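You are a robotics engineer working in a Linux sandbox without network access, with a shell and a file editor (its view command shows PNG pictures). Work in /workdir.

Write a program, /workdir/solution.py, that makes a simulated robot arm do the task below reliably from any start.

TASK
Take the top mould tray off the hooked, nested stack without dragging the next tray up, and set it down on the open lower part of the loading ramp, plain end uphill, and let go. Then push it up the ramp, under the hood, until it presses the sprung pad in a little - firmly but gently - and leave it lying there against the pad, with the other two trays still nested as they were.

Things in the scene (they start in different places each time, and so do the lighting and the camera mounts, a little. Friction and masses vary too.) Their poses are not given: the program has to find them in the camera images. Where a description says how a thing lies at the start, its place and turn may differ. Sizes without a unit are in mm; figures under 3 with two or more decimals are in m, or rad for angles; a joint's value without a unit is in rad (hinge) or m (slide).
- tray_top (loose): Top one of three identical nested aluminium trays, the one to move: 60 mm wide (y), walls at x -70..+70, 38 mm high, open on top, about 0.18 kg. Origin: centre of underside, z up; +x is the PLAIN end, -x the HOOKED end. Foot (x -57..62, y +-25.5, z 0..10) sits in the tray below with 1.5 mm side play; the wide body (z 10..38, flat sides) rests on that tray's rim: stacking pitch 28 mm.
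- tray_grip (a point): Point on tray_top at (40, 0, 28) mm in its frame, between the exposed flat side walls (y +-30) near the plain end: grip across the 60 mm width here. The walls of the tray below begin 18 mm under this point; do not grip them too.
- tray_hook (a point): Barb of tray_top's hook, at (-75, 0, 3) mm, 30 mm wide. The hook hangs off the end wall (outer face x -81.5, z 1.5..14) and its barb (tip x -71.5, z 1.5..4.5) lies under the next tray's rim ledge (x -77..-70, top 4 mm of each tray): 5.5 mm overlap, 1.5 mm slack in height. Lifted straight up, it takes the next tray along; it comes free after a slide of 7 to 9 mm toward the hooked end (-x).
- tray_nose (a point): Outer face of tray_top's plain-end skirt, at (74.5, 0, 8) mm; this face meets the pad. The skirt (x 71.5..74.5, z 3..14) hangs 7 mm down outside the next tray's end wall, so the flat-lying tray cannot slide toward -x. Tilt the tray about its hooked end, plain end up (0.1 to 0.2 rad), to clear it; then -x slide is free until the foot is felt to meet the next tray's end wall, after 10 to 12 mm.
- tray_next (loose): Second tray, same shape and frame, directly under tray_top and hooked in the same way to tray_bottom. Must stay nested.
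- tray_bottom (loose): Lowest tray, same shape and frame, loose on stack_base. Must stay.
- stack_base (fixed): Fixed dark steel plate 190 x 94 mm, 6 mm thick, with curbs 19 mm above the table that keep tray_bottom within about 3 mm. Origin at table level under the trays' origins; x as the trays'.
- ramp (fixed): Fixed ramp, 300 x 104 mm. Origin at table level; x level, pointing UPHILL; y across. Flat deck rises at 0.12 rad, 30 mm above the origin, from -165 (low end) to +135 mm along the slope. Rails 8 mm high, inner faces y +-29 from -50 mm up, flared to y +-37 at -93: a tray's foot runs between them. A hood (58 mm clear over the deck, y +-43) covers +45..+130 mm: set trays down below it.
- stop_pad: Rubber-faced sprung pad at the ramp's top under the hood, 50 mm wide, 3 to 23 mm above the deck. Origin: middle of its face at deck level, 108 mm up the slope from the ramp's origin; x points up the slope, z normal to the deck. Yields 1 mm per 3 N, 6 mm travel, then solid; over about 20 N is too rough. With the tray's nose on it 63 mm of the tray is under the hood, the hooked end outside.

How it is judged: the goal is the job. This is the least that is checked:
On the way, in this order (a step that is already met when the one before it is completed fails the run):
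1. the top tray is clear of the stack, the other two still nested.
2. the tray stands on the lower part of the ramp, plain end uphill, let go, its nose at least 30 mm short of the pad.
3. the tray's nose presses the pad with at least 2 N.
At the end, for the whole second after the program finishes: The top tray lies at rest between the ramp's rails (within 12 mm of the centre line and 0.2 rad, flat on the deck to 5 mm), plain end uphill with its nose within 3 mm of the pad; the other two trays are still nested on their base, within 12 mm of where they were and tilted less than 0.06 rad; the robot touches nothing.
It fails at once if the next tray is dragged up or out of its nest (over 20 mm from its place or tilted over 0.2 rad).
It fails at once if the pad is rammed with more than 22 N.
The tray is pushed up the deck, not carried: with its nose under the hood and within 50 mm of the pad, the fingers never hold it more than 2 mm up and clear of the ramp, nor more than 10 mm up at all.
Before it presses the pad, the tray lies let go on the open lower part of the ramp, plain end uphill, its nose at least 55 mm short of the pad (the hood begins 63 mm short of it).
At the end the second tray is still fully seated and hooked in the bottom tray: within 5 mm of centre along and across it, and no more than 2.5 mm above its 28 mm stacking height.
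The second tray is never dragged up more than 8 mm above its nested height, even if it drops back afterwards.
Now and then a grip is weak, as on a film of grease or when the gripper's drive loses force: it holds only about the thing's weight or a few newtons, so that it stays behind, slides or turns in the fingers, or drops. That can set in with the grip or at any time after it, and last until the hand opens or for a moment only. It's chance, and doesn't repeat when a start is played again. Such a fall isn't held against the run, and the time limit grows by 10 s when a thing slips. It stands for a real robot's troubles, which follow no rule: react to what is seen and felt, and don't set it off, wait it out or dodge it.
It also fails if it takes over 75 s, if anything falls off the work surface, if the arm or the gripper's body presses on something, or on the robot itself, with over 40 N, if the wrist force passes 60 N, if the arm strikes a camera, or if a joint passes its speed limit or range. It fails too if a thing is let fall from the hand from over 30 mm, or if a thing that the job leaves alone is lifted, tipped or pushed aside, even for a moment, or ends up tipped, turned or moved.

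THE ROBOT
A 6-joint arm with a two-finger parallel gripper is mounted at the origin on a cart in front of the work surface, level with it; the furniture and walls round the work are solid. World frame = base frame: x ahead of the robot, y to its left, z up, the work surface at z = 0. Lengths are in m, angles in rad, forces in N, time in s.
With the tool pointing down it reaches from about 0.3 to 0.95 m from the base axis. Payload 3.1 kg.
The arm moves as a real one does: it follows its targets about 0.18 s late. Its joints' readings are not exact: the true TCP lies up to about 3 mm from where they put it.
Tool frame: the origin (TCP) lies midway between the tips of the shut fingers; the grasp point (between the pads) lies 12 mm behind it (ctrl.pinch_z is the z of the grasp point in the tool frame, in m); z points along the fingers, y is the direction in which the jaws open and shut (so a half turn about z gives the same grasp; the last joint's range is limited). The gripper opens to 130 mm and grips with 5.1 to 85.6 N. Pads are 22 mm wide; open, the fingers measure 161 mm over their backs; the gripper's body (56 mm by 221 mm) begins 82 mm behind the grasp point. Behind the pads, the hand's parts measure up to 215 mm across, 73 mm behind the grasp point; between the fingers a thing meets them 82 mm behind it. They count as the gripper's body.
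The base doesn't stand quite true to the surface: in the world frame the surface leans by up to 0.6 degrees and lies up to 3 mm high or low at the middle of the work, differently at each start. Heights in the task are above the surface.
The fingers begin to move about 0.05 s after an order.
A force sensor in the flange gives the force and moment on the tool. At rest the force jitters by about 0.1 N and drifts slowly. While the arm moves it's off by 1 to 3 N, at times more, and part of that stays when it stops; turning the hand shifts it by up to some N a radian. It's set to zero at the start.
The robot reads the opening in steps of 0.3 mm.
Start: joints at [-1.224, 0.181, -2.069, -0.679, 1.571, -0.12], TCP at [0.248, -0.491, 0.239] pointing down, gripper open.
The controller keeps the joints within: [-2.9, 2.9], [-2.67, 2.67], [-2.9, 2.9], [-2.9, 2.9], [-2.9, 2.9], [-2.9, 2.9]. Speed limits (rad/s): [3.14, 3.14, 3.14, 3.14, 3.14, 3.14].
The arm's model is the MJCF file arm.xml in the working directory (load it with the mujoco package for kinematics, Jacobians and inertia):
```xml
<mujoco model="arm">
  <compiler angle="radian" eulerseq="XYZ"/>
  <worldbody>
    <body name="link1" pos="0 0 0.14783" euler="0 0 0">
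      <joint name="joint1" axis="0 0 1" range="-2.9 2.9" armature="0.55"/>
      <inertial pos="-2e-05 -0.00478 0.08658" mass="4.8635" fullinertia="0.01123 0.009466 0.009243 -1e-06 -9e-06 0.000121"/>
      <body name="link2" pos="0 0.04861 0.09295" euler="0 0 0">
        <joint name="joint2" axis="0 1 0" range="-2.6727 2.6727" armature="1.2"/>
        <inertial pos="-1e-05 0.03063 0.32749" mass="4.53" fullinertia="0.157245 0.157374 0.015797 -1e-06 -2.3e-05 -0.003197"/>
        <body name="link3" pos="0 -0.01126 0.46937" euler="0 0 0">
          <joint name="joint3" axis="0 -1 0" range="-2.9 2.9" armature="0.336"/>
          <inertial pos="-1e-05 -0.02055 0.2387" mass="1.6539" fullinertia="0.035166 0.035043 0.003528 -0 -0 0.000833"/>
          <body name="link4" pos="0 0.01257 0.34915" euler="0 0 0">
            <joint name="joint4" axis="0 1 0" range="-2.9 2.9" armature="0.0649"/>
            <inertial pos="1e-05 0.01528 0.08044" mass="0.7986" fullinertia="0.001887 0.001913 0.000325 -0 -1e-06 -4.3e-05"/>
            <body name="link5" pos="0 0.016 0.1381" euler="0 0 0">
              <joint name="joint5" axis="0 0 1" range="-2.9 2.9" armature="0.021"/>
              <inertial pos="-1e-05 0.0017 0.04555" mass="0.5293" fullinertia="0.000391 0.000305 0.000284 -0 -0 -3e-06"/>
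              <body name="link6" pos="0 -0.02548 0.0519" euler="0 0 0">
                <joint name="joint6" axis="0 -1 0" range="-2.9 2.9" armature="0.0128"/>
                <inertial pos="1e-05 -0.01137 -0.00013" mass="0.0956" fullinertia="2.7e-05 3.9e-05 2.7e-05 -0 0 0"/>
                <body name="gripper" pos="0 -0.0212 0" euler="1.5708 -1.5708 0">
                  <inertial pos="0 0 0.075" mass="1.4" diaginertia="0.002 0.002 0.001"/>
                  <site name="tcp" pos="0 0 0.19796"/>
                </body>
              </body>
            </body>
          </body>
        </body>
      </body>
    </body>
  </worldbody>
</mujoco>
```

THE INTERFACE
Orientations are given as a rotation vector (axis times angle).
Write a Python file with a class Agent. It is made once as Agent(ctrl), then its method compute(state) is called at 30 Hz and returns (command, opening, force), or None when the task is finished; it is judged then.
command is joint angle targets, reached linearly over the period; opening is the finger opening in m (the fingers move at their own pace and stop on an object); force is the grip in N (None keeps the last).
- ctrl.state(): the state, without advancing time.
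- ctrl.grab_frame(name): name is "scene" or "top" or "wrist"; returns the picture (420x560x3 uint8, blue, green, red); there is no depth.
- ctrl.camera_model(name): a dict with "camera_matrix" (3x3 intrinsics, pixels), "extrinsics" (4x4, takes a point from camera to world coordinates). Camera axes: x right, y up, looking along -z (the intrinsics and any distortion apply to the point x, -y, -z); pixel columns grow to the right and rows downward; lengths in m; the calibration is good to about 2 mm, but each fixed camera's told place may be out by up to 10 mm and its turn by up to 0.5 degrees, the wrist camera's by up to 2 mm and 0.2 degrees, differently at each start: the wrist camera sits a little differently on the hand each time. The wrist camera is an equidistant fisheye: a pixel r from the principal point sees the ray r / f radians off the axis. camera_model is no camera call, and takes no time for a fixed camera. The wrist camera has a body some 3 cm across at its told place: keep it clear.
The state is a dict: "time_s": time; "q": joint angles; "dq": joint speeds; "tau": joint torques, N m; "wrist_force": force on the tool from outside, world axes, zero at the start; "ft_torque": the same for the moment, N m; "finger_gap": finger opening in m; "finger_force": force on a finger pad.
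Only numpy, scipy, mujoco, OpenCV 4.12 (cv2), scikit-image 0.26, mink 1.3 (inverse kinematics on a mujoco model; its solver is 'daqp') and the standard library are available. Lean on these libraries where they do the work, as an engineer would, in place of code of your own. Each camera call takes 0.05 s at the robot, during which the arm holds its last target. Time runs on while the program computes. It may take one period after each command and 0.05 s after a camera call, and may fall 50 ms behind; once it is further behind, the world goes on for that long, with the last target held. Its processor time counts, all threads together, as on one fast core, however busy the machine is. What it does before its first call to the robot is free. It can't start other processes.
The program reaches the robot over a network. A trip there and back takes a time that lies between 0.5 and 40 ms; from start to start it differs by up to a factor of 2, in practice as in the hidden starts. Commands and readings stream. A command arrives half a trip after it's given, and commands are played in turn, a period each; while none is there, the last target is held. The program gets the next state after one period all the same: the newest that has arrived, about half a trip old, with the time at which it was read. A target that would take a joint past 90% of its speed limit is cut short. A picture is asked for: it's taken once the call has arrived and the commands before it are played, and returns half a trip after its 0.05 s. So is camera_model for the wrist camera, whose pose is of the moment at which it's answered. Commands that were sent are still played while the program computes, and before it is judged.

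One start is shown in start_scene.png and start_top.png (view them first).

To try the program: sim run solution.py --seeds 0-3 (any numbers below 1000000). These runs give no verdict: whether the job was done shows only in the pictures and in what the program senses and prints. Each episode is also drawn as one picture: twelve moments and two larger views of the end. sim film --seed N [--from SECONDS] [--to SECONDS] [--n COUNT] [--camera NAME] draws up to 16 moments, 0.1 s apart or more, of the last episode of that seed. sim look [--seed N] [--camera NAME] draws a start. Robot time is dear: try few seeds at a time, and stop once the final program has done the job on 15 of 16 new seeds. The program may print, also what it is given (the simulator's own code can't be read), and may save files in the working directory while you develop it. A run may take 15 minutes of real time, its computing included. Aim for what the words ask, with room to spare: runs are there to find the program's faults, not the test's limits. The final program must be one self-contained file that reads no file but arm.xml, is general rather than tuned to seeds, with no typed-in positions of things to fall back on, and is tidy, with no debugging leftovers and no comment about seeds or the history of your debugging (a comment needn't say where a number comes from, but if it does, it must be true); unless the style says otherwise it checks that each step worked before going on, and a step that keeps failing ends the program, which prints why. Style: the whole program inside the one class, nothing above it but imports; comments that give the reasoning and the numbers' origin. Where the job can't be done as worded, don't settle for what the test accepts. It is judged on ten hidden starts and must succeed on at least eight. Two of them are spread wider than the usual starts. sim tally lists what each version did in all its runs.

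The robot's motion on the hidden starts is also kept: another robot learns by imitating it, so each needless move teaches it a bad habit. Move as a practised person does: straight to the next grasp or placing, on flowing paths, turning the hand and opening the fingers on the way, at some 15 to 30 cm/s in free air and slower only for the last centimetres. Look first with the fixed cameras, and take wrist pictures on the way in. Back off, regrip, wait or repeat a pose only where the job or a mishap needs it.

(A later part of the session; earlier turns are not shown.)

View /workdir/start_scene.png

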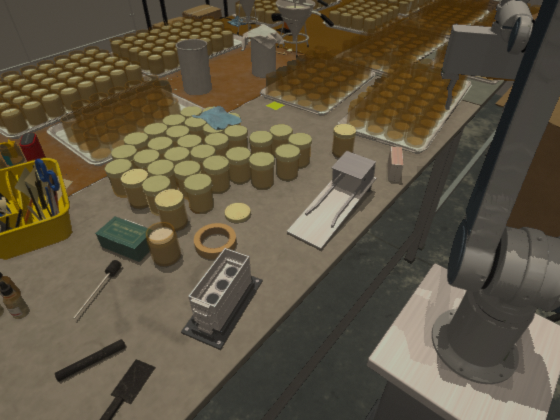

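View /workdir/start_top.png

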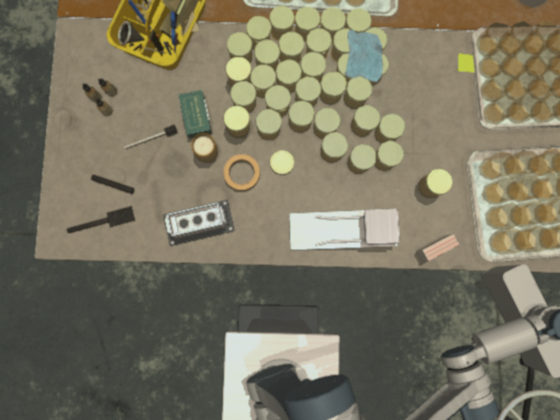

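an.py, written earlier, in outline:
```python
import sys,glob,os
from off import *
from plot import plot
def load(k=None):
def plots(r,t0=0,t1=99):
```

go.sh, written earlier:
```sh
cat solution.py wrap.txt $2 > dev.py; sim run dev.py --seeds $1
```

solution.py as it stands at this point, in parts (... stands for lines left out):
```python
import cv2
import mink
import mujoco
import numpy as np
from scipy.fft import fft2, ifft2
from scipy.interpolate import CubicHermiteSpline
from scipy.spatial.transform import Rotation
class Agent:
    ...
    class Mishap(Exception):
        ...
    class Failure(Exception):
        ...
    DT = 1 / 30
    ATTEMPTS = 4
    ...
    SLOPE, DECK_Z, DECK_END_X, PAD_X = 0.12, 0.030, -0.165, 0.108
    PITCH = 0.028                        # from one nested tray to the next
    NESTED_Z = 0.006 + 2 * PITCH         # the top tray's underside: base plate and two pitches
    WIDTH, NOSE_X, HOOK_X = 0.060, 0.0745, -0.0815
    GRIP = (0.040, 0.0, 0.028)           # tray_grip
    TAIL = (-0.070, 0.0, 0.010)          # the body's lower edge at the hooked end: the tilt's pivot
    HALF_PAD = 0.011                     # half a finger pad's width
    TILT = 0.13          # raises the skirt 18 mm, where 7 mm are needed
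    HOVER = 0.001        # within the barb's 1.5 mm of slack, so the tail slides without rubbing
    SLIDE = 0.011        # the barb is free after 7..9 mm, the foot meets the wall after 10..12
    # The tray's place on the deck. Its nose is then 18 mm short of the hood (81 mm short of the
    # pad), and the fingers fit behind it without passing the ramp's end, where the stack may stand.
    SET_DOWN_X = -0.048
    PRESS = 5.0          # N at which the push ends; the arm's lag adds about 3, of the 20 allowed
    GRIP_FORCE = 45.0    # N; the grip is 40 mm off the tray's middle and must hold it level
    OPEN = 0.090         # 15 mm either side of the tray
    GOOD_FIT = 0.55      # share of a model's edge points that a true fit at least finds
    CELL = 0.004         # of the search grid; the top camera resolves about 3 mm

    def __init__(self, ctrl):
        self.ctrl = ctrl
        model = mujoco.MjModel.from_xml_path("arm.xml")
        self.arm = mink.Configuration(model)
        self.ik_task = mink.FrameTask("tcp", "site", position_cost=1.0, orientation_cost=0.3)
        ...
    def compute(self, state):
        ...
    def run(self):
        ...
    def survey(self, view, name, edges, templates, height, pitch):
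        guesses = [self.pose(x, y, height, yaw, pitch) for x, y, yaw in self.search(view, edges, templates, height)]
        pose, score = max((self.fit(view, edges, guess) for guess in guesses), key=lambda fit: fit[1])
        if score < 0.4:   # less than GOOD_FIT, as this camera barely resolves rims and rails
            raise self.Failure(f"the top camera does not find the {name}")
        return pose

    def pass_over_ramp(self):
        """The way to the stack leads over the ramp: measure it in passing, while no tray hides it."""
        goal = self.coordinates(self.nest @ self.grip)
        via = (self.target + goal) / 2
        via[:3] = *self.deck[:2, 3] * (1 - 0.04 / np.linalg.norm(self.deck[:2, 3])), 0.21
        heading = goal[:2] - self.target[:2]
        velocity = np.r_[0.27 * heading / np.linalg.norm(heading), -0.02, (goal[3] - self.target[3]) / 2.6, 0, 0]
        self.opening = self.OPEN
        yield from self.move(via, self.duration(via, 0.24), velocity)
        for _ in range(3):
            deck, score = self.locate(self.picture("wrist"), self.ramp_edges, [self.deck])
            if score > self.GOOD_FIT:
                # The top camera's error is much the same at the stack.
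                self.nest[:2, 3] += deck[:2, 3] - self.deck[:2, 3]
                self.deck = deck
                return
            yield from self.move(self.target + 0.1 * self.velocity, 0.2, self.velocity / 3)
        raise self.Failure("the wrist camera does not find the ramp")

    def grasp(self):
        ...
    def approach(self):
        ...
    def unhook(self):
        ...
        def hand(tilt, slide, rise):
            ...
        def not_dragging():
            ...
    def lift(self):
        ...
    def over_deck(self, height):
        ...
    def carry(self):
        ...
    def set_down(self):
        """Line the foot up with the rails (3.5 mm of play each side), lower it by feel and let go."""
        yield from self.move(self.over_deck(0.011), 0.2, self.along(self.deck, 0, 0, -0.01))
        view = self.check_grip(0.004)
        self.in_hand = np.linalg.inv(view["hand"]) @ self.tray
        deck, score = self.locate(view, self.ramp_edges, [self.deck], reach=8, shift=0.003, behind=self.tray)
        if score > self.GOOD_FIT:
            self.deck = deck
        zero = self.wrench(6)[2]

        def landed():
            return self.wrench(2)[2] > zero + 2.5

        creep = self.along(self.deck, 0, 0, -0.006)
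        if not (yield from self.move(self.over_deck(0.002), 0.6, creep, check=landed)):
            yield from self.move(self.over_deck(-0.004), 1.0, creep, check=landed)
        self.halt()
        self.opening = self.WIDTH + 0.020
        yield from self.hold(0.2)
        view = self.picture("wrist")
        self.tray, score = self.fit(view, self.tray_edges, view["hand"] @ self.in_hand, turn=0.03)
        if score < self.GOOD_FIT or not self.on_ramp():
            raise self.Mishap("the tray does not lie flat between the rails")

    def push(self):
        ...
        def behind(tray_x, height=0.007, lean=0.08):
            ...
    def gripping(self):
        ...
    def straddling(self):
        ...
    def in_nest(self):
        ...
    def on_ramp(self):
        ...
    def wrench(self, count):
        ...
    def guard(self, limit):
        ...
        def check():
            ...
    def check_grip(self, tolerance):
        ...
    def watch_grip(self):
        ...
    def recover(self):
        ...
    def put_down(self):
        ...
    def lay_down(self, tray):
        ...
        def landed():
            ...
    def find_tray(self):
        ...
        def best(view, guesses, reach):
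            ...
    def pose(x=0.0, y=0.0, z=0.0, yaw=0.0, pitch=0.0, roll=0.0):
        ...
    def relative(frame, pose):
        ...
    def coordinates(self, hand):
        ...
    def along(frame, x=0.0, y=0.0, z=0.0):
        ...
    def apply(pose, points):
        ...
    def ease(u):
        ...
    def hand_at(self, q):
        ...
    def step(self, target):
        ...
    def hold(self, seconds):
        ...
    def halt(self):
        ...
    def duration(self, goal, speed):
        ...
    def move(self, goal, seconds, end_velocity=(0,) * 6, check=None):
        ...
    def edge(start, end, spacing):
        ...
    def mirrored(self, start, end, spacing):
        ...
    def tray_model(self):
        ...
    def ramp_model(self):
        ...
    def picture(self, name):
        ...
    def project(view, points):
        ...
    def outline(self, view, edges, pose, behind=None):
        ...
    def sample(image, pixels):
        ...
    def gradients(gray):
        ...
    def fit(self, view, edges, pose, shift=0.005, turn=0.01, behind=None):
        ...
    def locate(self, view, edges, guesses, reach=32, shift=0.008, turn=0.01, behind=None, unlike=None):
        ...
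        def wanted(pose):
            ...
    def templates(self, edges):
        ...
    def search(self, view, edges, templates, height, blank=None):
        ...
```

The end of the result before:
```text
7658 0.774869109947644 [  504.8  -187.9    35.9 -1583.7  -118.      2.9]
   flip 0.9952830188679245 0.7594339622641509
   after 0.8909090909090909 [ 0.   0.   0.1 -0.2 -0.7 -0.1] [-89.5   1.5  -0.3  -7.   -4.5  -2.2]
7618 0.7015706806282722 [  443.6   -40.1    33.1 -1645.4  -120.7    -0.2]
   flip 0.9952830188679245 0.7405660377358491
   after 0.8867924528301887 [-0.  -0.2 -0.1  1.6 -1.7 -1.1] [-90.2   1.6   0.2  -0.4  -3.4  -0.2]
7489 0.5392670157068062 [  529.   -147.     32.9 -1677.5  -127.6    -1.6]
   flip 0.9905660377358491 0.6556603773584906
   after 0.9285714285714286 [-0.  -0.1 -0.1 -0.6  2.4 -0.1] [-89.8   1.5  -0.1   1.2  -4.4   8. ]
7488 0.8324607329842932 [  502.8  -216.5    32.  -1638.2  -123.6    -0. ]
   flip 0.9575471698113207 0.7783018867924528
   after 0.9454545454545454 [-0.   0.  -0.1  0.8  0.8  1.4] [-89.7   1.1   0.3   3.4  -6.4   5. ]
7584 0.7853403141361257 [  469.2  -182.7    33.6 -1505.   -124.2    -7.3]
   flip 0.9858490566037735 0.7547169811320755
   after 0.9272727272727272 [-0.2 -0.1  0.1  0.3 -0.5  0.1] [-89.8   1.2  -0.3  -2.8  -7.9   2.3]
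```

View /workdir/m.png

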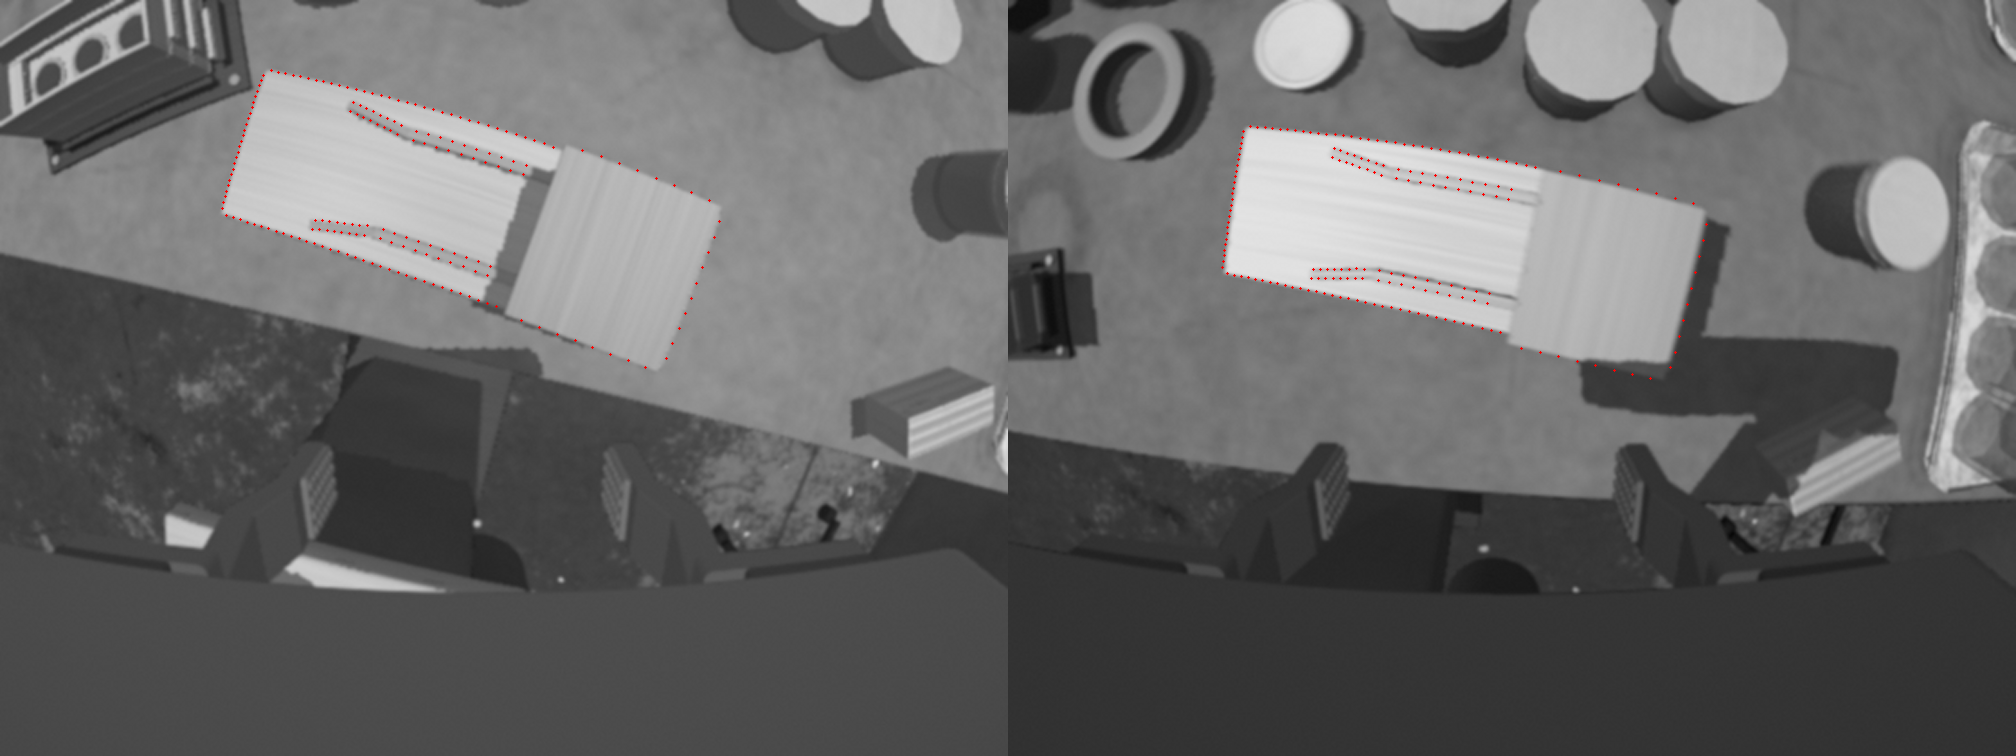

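```bash
cd /workdir; python - <<'E'
s=open('solution.py').read()
s=s.replace('''    GOOD_FIT = 0.55      # share of a model's edge points that a true fit at least finds
''','''    # The share of a model's edge points that a fit must find. In some light the ramp's rails hardly show.
    TRAY_FIT, RAMP_FIT = 0.55, 0.4
''')
s=s.replace('''[self.deck])
            if score > self.GOOD_FIT''','''[self.deck])
            if score > self.RAMP_FIT''').replace('''behind=self.tray)
        if score > self.GOOD_FIT''','''behind=self.tray)
        if score > self.RAMP_FIT''').replace("less than GOOD_FIT, as this","lenient, as this").replace("GOOD_FIT","TRAY_FIT")
open('solution.py','w').write(s)
E
sh go.sh 1; sh go.sh 5-6; python an.py - 3
```

View /workdir/m.png

View /workdir/m2.png

```text
seed 1: ran (24.35 s, 0.28 s of it while the program computed)
  peaks (forces smoothed over 0.04 s; joint_speed as a share of its limit): {'wrist_N': 8.49, 'joint_speed': 0.38}
  printed:
    0.02 > pass_over_ramp
      2.35 pic1 ramp 0.66 [  443.    -39.9    33.6 -1645.9  -124.2    -1.3] hand  deck [ 8.6  9.7  0.6 15.5 -8.6 -0.4]
    2.27 > grasp
    2.27 > approach
      3.73 pic2 tray 0.99 [  501.3   230.7    63.5 -1100.7     0.4    -1.1] hand [ -58.9    5.3 -105.7   76.9   -4.6   -2.7] deck 
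      4.47 pic3 tray 0.92 [  501.    230.     63.9 -1108.9    -2.7    -2.9] hand [-40.4  -0.8 -48.6  -2.9  -3.4  -2.3] deck 
      5.42 pic4 tray 0.91 [  500.7   229.8    64.1 -1111.     -7.4    -3.7] hand [-39.9  -0.5 -16.6  -2.4  -4.7  -1.3] deck 
    5.34 > unhook
      7.00 pic5 tray 0.92 [  496.1   238.5    73.5 -1108.5  -144.3    -5. ] hand [-39.9  -0.6 -17.    0.1 -11.2  -1.7] deck 
      7.74 pic6 tray 0.91 [  496.2   236.7    79.3 -1109.5  -195.4    -6.3] hand [-38.2  -0.6 -20.1  -0.3 -62.7  -1.5] deck 
    Attempt 1: the tray slipped in the fingers.
    7.67 > recover
    7.67 > put_down
      8.12 pic7 tray 0.87 [  497.4   237.     80.7 -1109.1  -203.7    -4.2] hand [-38.1  -0.6 -20.1   0.1 -70.5  -1.7] deck 
    8.04 > lay_down
    9.69 > find_tray
      9.78 pic8 tray 0.90 [  496.8   236.     64.1 -1111.9    -9.7    -2.1] hand [-37.7  -0.3 -20.3  -0.8 -53.9   4.3] deck 
    9.69 > grasp
      10.77 pic9 tray 0.91 [  496.6   235.9    64.1 -1113.     -9.5    -3.6] hand [-38.9  -0.6 -16.9  -1.   -4.4  -2.8] deck 
    10.69 > unhook
      12.34 pic10 tray 0.93 [  495.2   236.7    73.3 -1109.   -140.7    -5.2] hand [-39.   -0.6 -17.   -1.1  -2.8  -1.3] deck 
      13.09 pic11 tray 0.92 [  495.2   237.8    83.  -1111.1  -141.2    -4.5] hand [-39.   -0.6 -17.   -0.8  -3.5  -1.8] deck 
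    13.01 > carry
      13.40 pic12 tray 0.89 [  494.3   237.4    93.1 -1113.4  -141.5    -3.6] hand [-39.   -0.6 -16.9  -0.9  -4.3  -0.9] deck 
      13.68 pic13 tray 0.90 [  492.7   223.    101.4 -1148.4  -140.3    -3.2] hand [-39.   -0.6 -16.9  -0.5  -4.1  -3.2] deck 
    15.34 > set_down
      15.62 pic14 tray 0.78 [  447.      8.9    41.5 -1646.7  -127.1     1.7] hand [-38.9  -0.6 -17.1  -0.6  -7.2  -0.7] deck [-47.6   0.3  13.9  -0.8  -2.9   2.8]
      15.62 pic14 ramp 0.94 [  443.9   -42.7    32.8 -1648.7  -125.3    -3.5] hand  deck [ 2.5  1.1 -1.1 -2.8 -1.1 -2.5]
      17.00 pic15 tray 0.78 [  448.4     4.7    26.6 -1652.6  -135.4    -4.4] hand [-38.2  -0.3 -17.4  -2.5 -18.1  -3.9] deck [-48.    0.9  -0.2  -4.  -10.1  -1.5]
    16.93 > push
      23.04 pic16 tray 0.83 [  444.9   -76.1    36.9 -1647.3  -121.7    -4.5] hand [ 96.8   3.2 -68.   -0.   14.3  -3. ] deck [33.5  3.6 -0.1  1.3  3.6 -0.9]
    Done: the tray lies against the pad.
    data/run_7618.pkl
seed 1 drawn, picture: /workdir/pics/film_9_1.png
1 run
seed 5: ran (19.32 s, 0.13 s of it while the program computed)
  peaks (forces smoothed over 0.04 s; joint_speed as a share of its limit): {'wrist_N': 8.01, 'joint_speed': 0.28}
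  printed:
    0.01 > pass_over_ramp
      2.17 pic1 ramp 0.66 [  461.    -75.2    34.3 -1728.2  -126.7    -9.9] hand  deck [ -0.7   7.7   2.3  20.2 -11.3 -10.5]
    2.11 > grasp
    2.11 > approach
      3.48 pic2 tray 0.93 [  451.8   262.2    65.  -1500.4     2.3     0.8] hand [ -72.2   -4.3 -102.    77.    -1.5    0.7] deck 
      4.21 pic3 tray 0.96 [  451.9   262.1    64.  -1504.3     4.2     3.1] hand [-41.8  -1.  -49.2   1.    2.9   1.9] deck 
      5.14 pic4 tray 0.96 [  452.9   262.1    64.6 -1495.5     1.7     4.6] hand [-39.7   1.1 -16.2   8.   -2.6   1.2] deck 
    5.08 > unhook
      6.71 pic5 tray 0.91 [  452.5   271.9    75.4 -1497.8  -126.3     7.9] hand [-39.7   1.2 -16.2   7.4  -0.8   2.9] deck 
      7.44 pic6 tray 0.90 [  451.9   271.8    83.2 -1496.4  -126.7     5. ] hand [-39.7   1.2 -16.2   8.   -0.3   2.7] deck 
    7.38 > carry
    9.91 > set_down
      10.18 pic7 tray 0.80 [  468.8   -27.4    40.9 -1727.4  -137.9    -8.1] hand [-39.6   1.1 -16.9  10.6 -13.8   3.4] deck [-47.2   0.   12.7   0.7 -11.3   1.9]
      10.18 pic7 ramp 0.84 [  461.2   -72.6    30.6 -1729.4  -122.6    -7.3] hand  deck [-3.  -0.2 -3.3 -1.2  4.   2.5]
      11.74 pic8 tray 0.80 [  469.3   -25.8    23.6 -1729.5  -124.5     1.3] hand [-39.6   1.3 -16.9  11.3 -15.7  10.4] deck [-48.    0.6  -1.2  -0.1  -1.8   8.6]
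    11.68 > push
      18.01 pic9 tray 0.85 [  458.4  -106.3    33.5 -1726.7  -119.3    -5.4] hand [ 97.4   2.3 -68.1   1.5  13.6   0.6] deck [33.8  2.6 -1.2  2.7  3.3  2.2]
    Done: the tray lies against the pad.
    data/run_7376.pkl
seed 6: ran (18.84 s, 0.12 s of it while the program computed)
  peaks (forces smoothed over 0.04 s; joint_speed as a share of its limit): {'wrist_N': 7.93, 'joint_speed': 0.27}
  printed:
    0.01 > pass_over_ramp
      2.04 pic1 ramp 0.66 [  521.   -144.6    37.5 -1577.3  -121.1    -4.5] hand  deck [-2.3  1.8  6.2  7.7 -5.  -5.1]
    1.98 > grasp
    1.98 > approach
      3.32 pic2 tray 1.00 [  495.6   190.1    67.7 -1678.5    -1.9    -5.6] hand [ -68.3   -5.4 -101.8   69.1   -5.7   -7.5] deck 
      4.05 pic3 tray 0.96 [  496.3   188.6    68.1 -1686.4    -5.2    -5.3] hand [-39.9   0.9 -47.6  -3.   -3.4  -0.4] deck 
      4.98 pic4 tray 0.96 [  497.1   188.5    68.3 -1676.8    -9.3    -4.3] hand [-39.4   1.1 -16.5   7.5  -4.4   0.9] deck 
    4.92 > unhook
      6.56 pic5 tray 0.94 [  498.7   198.     78.7 -1678.4  -141.6    -1. ] hand [-39.4   1.2 -16.6   7.6  -6.6   3.3] deck 
      7.29 pic6 tray 0.92 [  498.3   198.     86.8 -1677.6  -142.2    -3.1] hand [-39.4   1.2 -16.6   7.8  -6.6   3.1] deck 
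    7.22 > carry
    9.76 > set_down
      10.03 pic7 tray 0.78 [  521.7   -95.4    44.5 -1576.1  -129.5    -2.7] hand [-39.3   1.1 -17.2   8.4 -12.6   2.3] deck [-48.    0.3  12.9   1.1  -8.4   1.9]
      10.03 pic7 ramp 0.99 [  523.1  -143.2    35.7 -1580.1  -122.     -4.7] hand  deck [-1.7  2.1 -1.6 -2.8 -0.9 -0.5]
      11.43 pic8 tray 0.75 [  524.6   -95.6    29.  -1583.7  -140.4    -1.8] hand [-38.5   1.1 -18.2   5.8 -30.6   2.3] deck [-48.1   1.   -0.9  -3.7 -18.4   2.4]
    11.37 > push
      17.53 pic9 tray 0.89 [  525.4  -176.7    38.9 -1584.5  -120.9    -3.9] hand [ 97.1   1.7 -68.5  -5.   12.1  -2.6] deck [33.7  2.6 -0.9 -4.4  1.2  0.2]
    Done: the tray lies against the pad.
    data/run_7536.pkl
seed 5 drawn, picture: /workdir/pics/film_11_5.png
seed 6 drawn, picture: /workdir/pics/film_11_6.png
2 run
```

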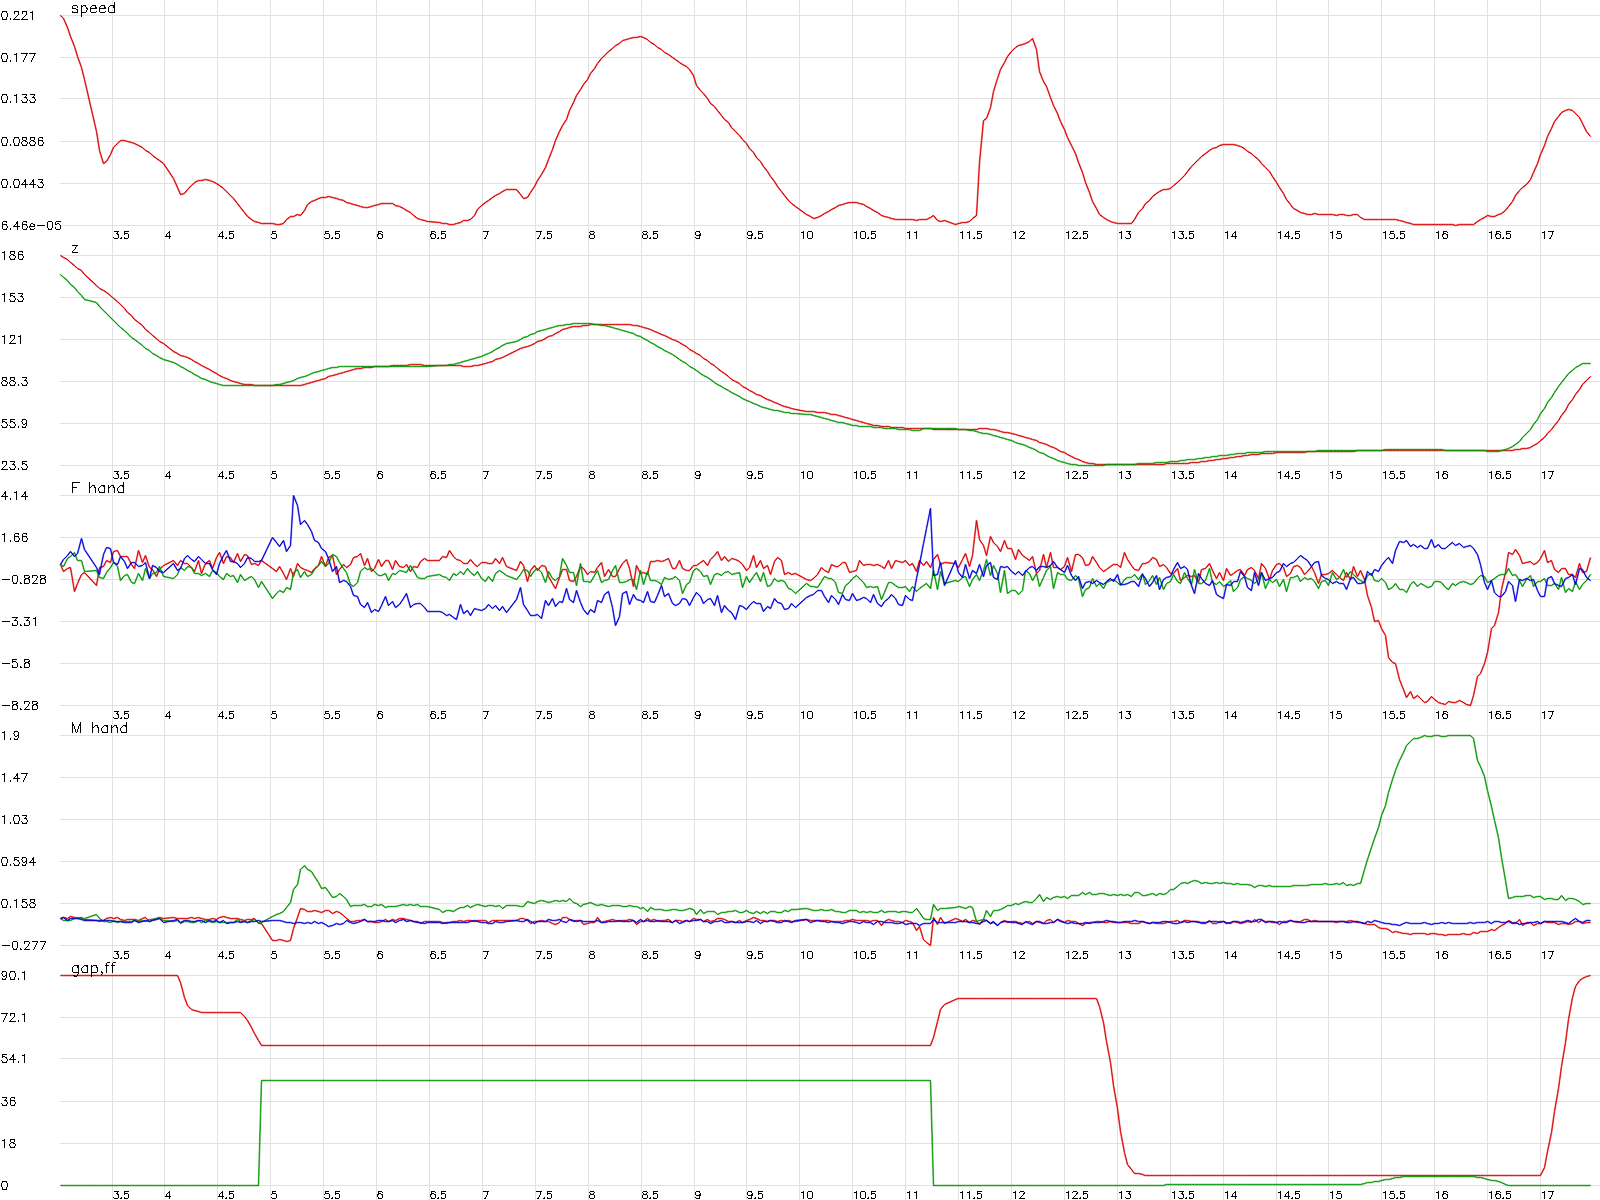

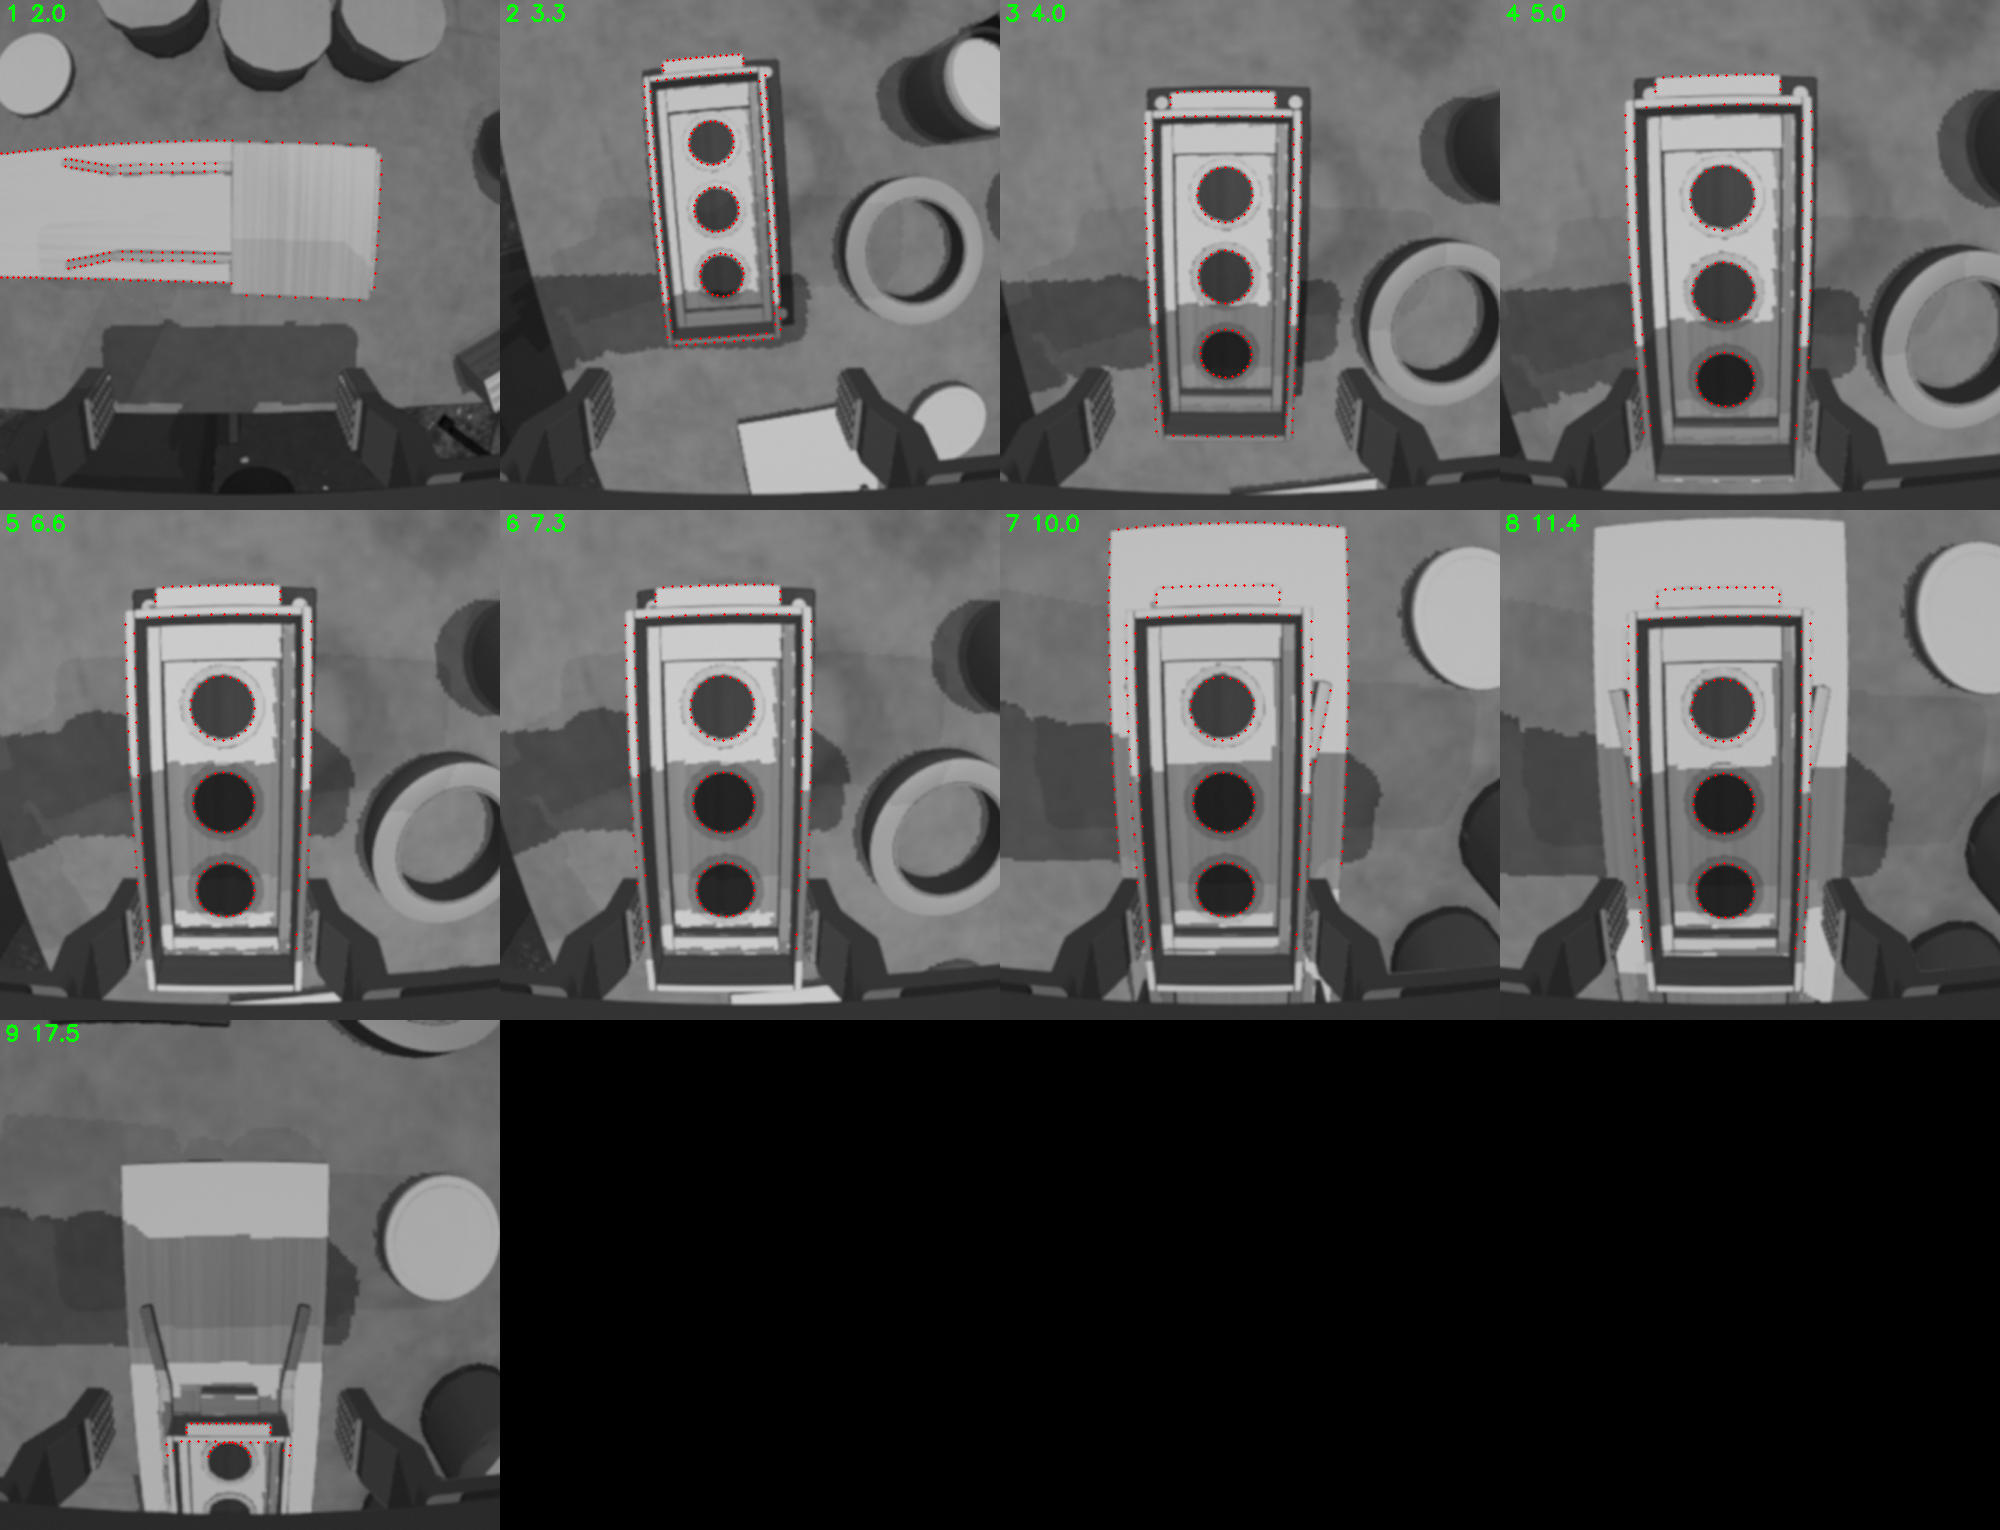

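```bash
cd /workdir; cp data/run_7618.pkl data/run_slipA.pkl; python an.py slipA 5 15.5 4 5 6 7 8 9 10 11; python - <<'E'
from an import *
r=load('7536'); v=r['V'][9]; g=v['gray']
for u in (200,272,340):
    col=g[300:360,u]; row=300+np.abs(np.diff(col))[15:].argmax()+15
    d=(np.array([u,row])-v['matrix'][:2,2])/v['matrix'][0,0]; a=np.linalg.norm(d); ray=np.r_[d/a*np.sin(a),np.cos(a)]*[1,-1,-1]
    M=r['mount']; ray=M[:3,:3]@ray; print(row,(M[:3,3]+ray*(-.028-M[0,3])/ray[0])*1e3)
E
```

View /workdir/m.png

```text
327 [-28.  -12.6 107.6]
319 [-28.    7.  102.9]
326 [-28.   25.6 107.1]
```

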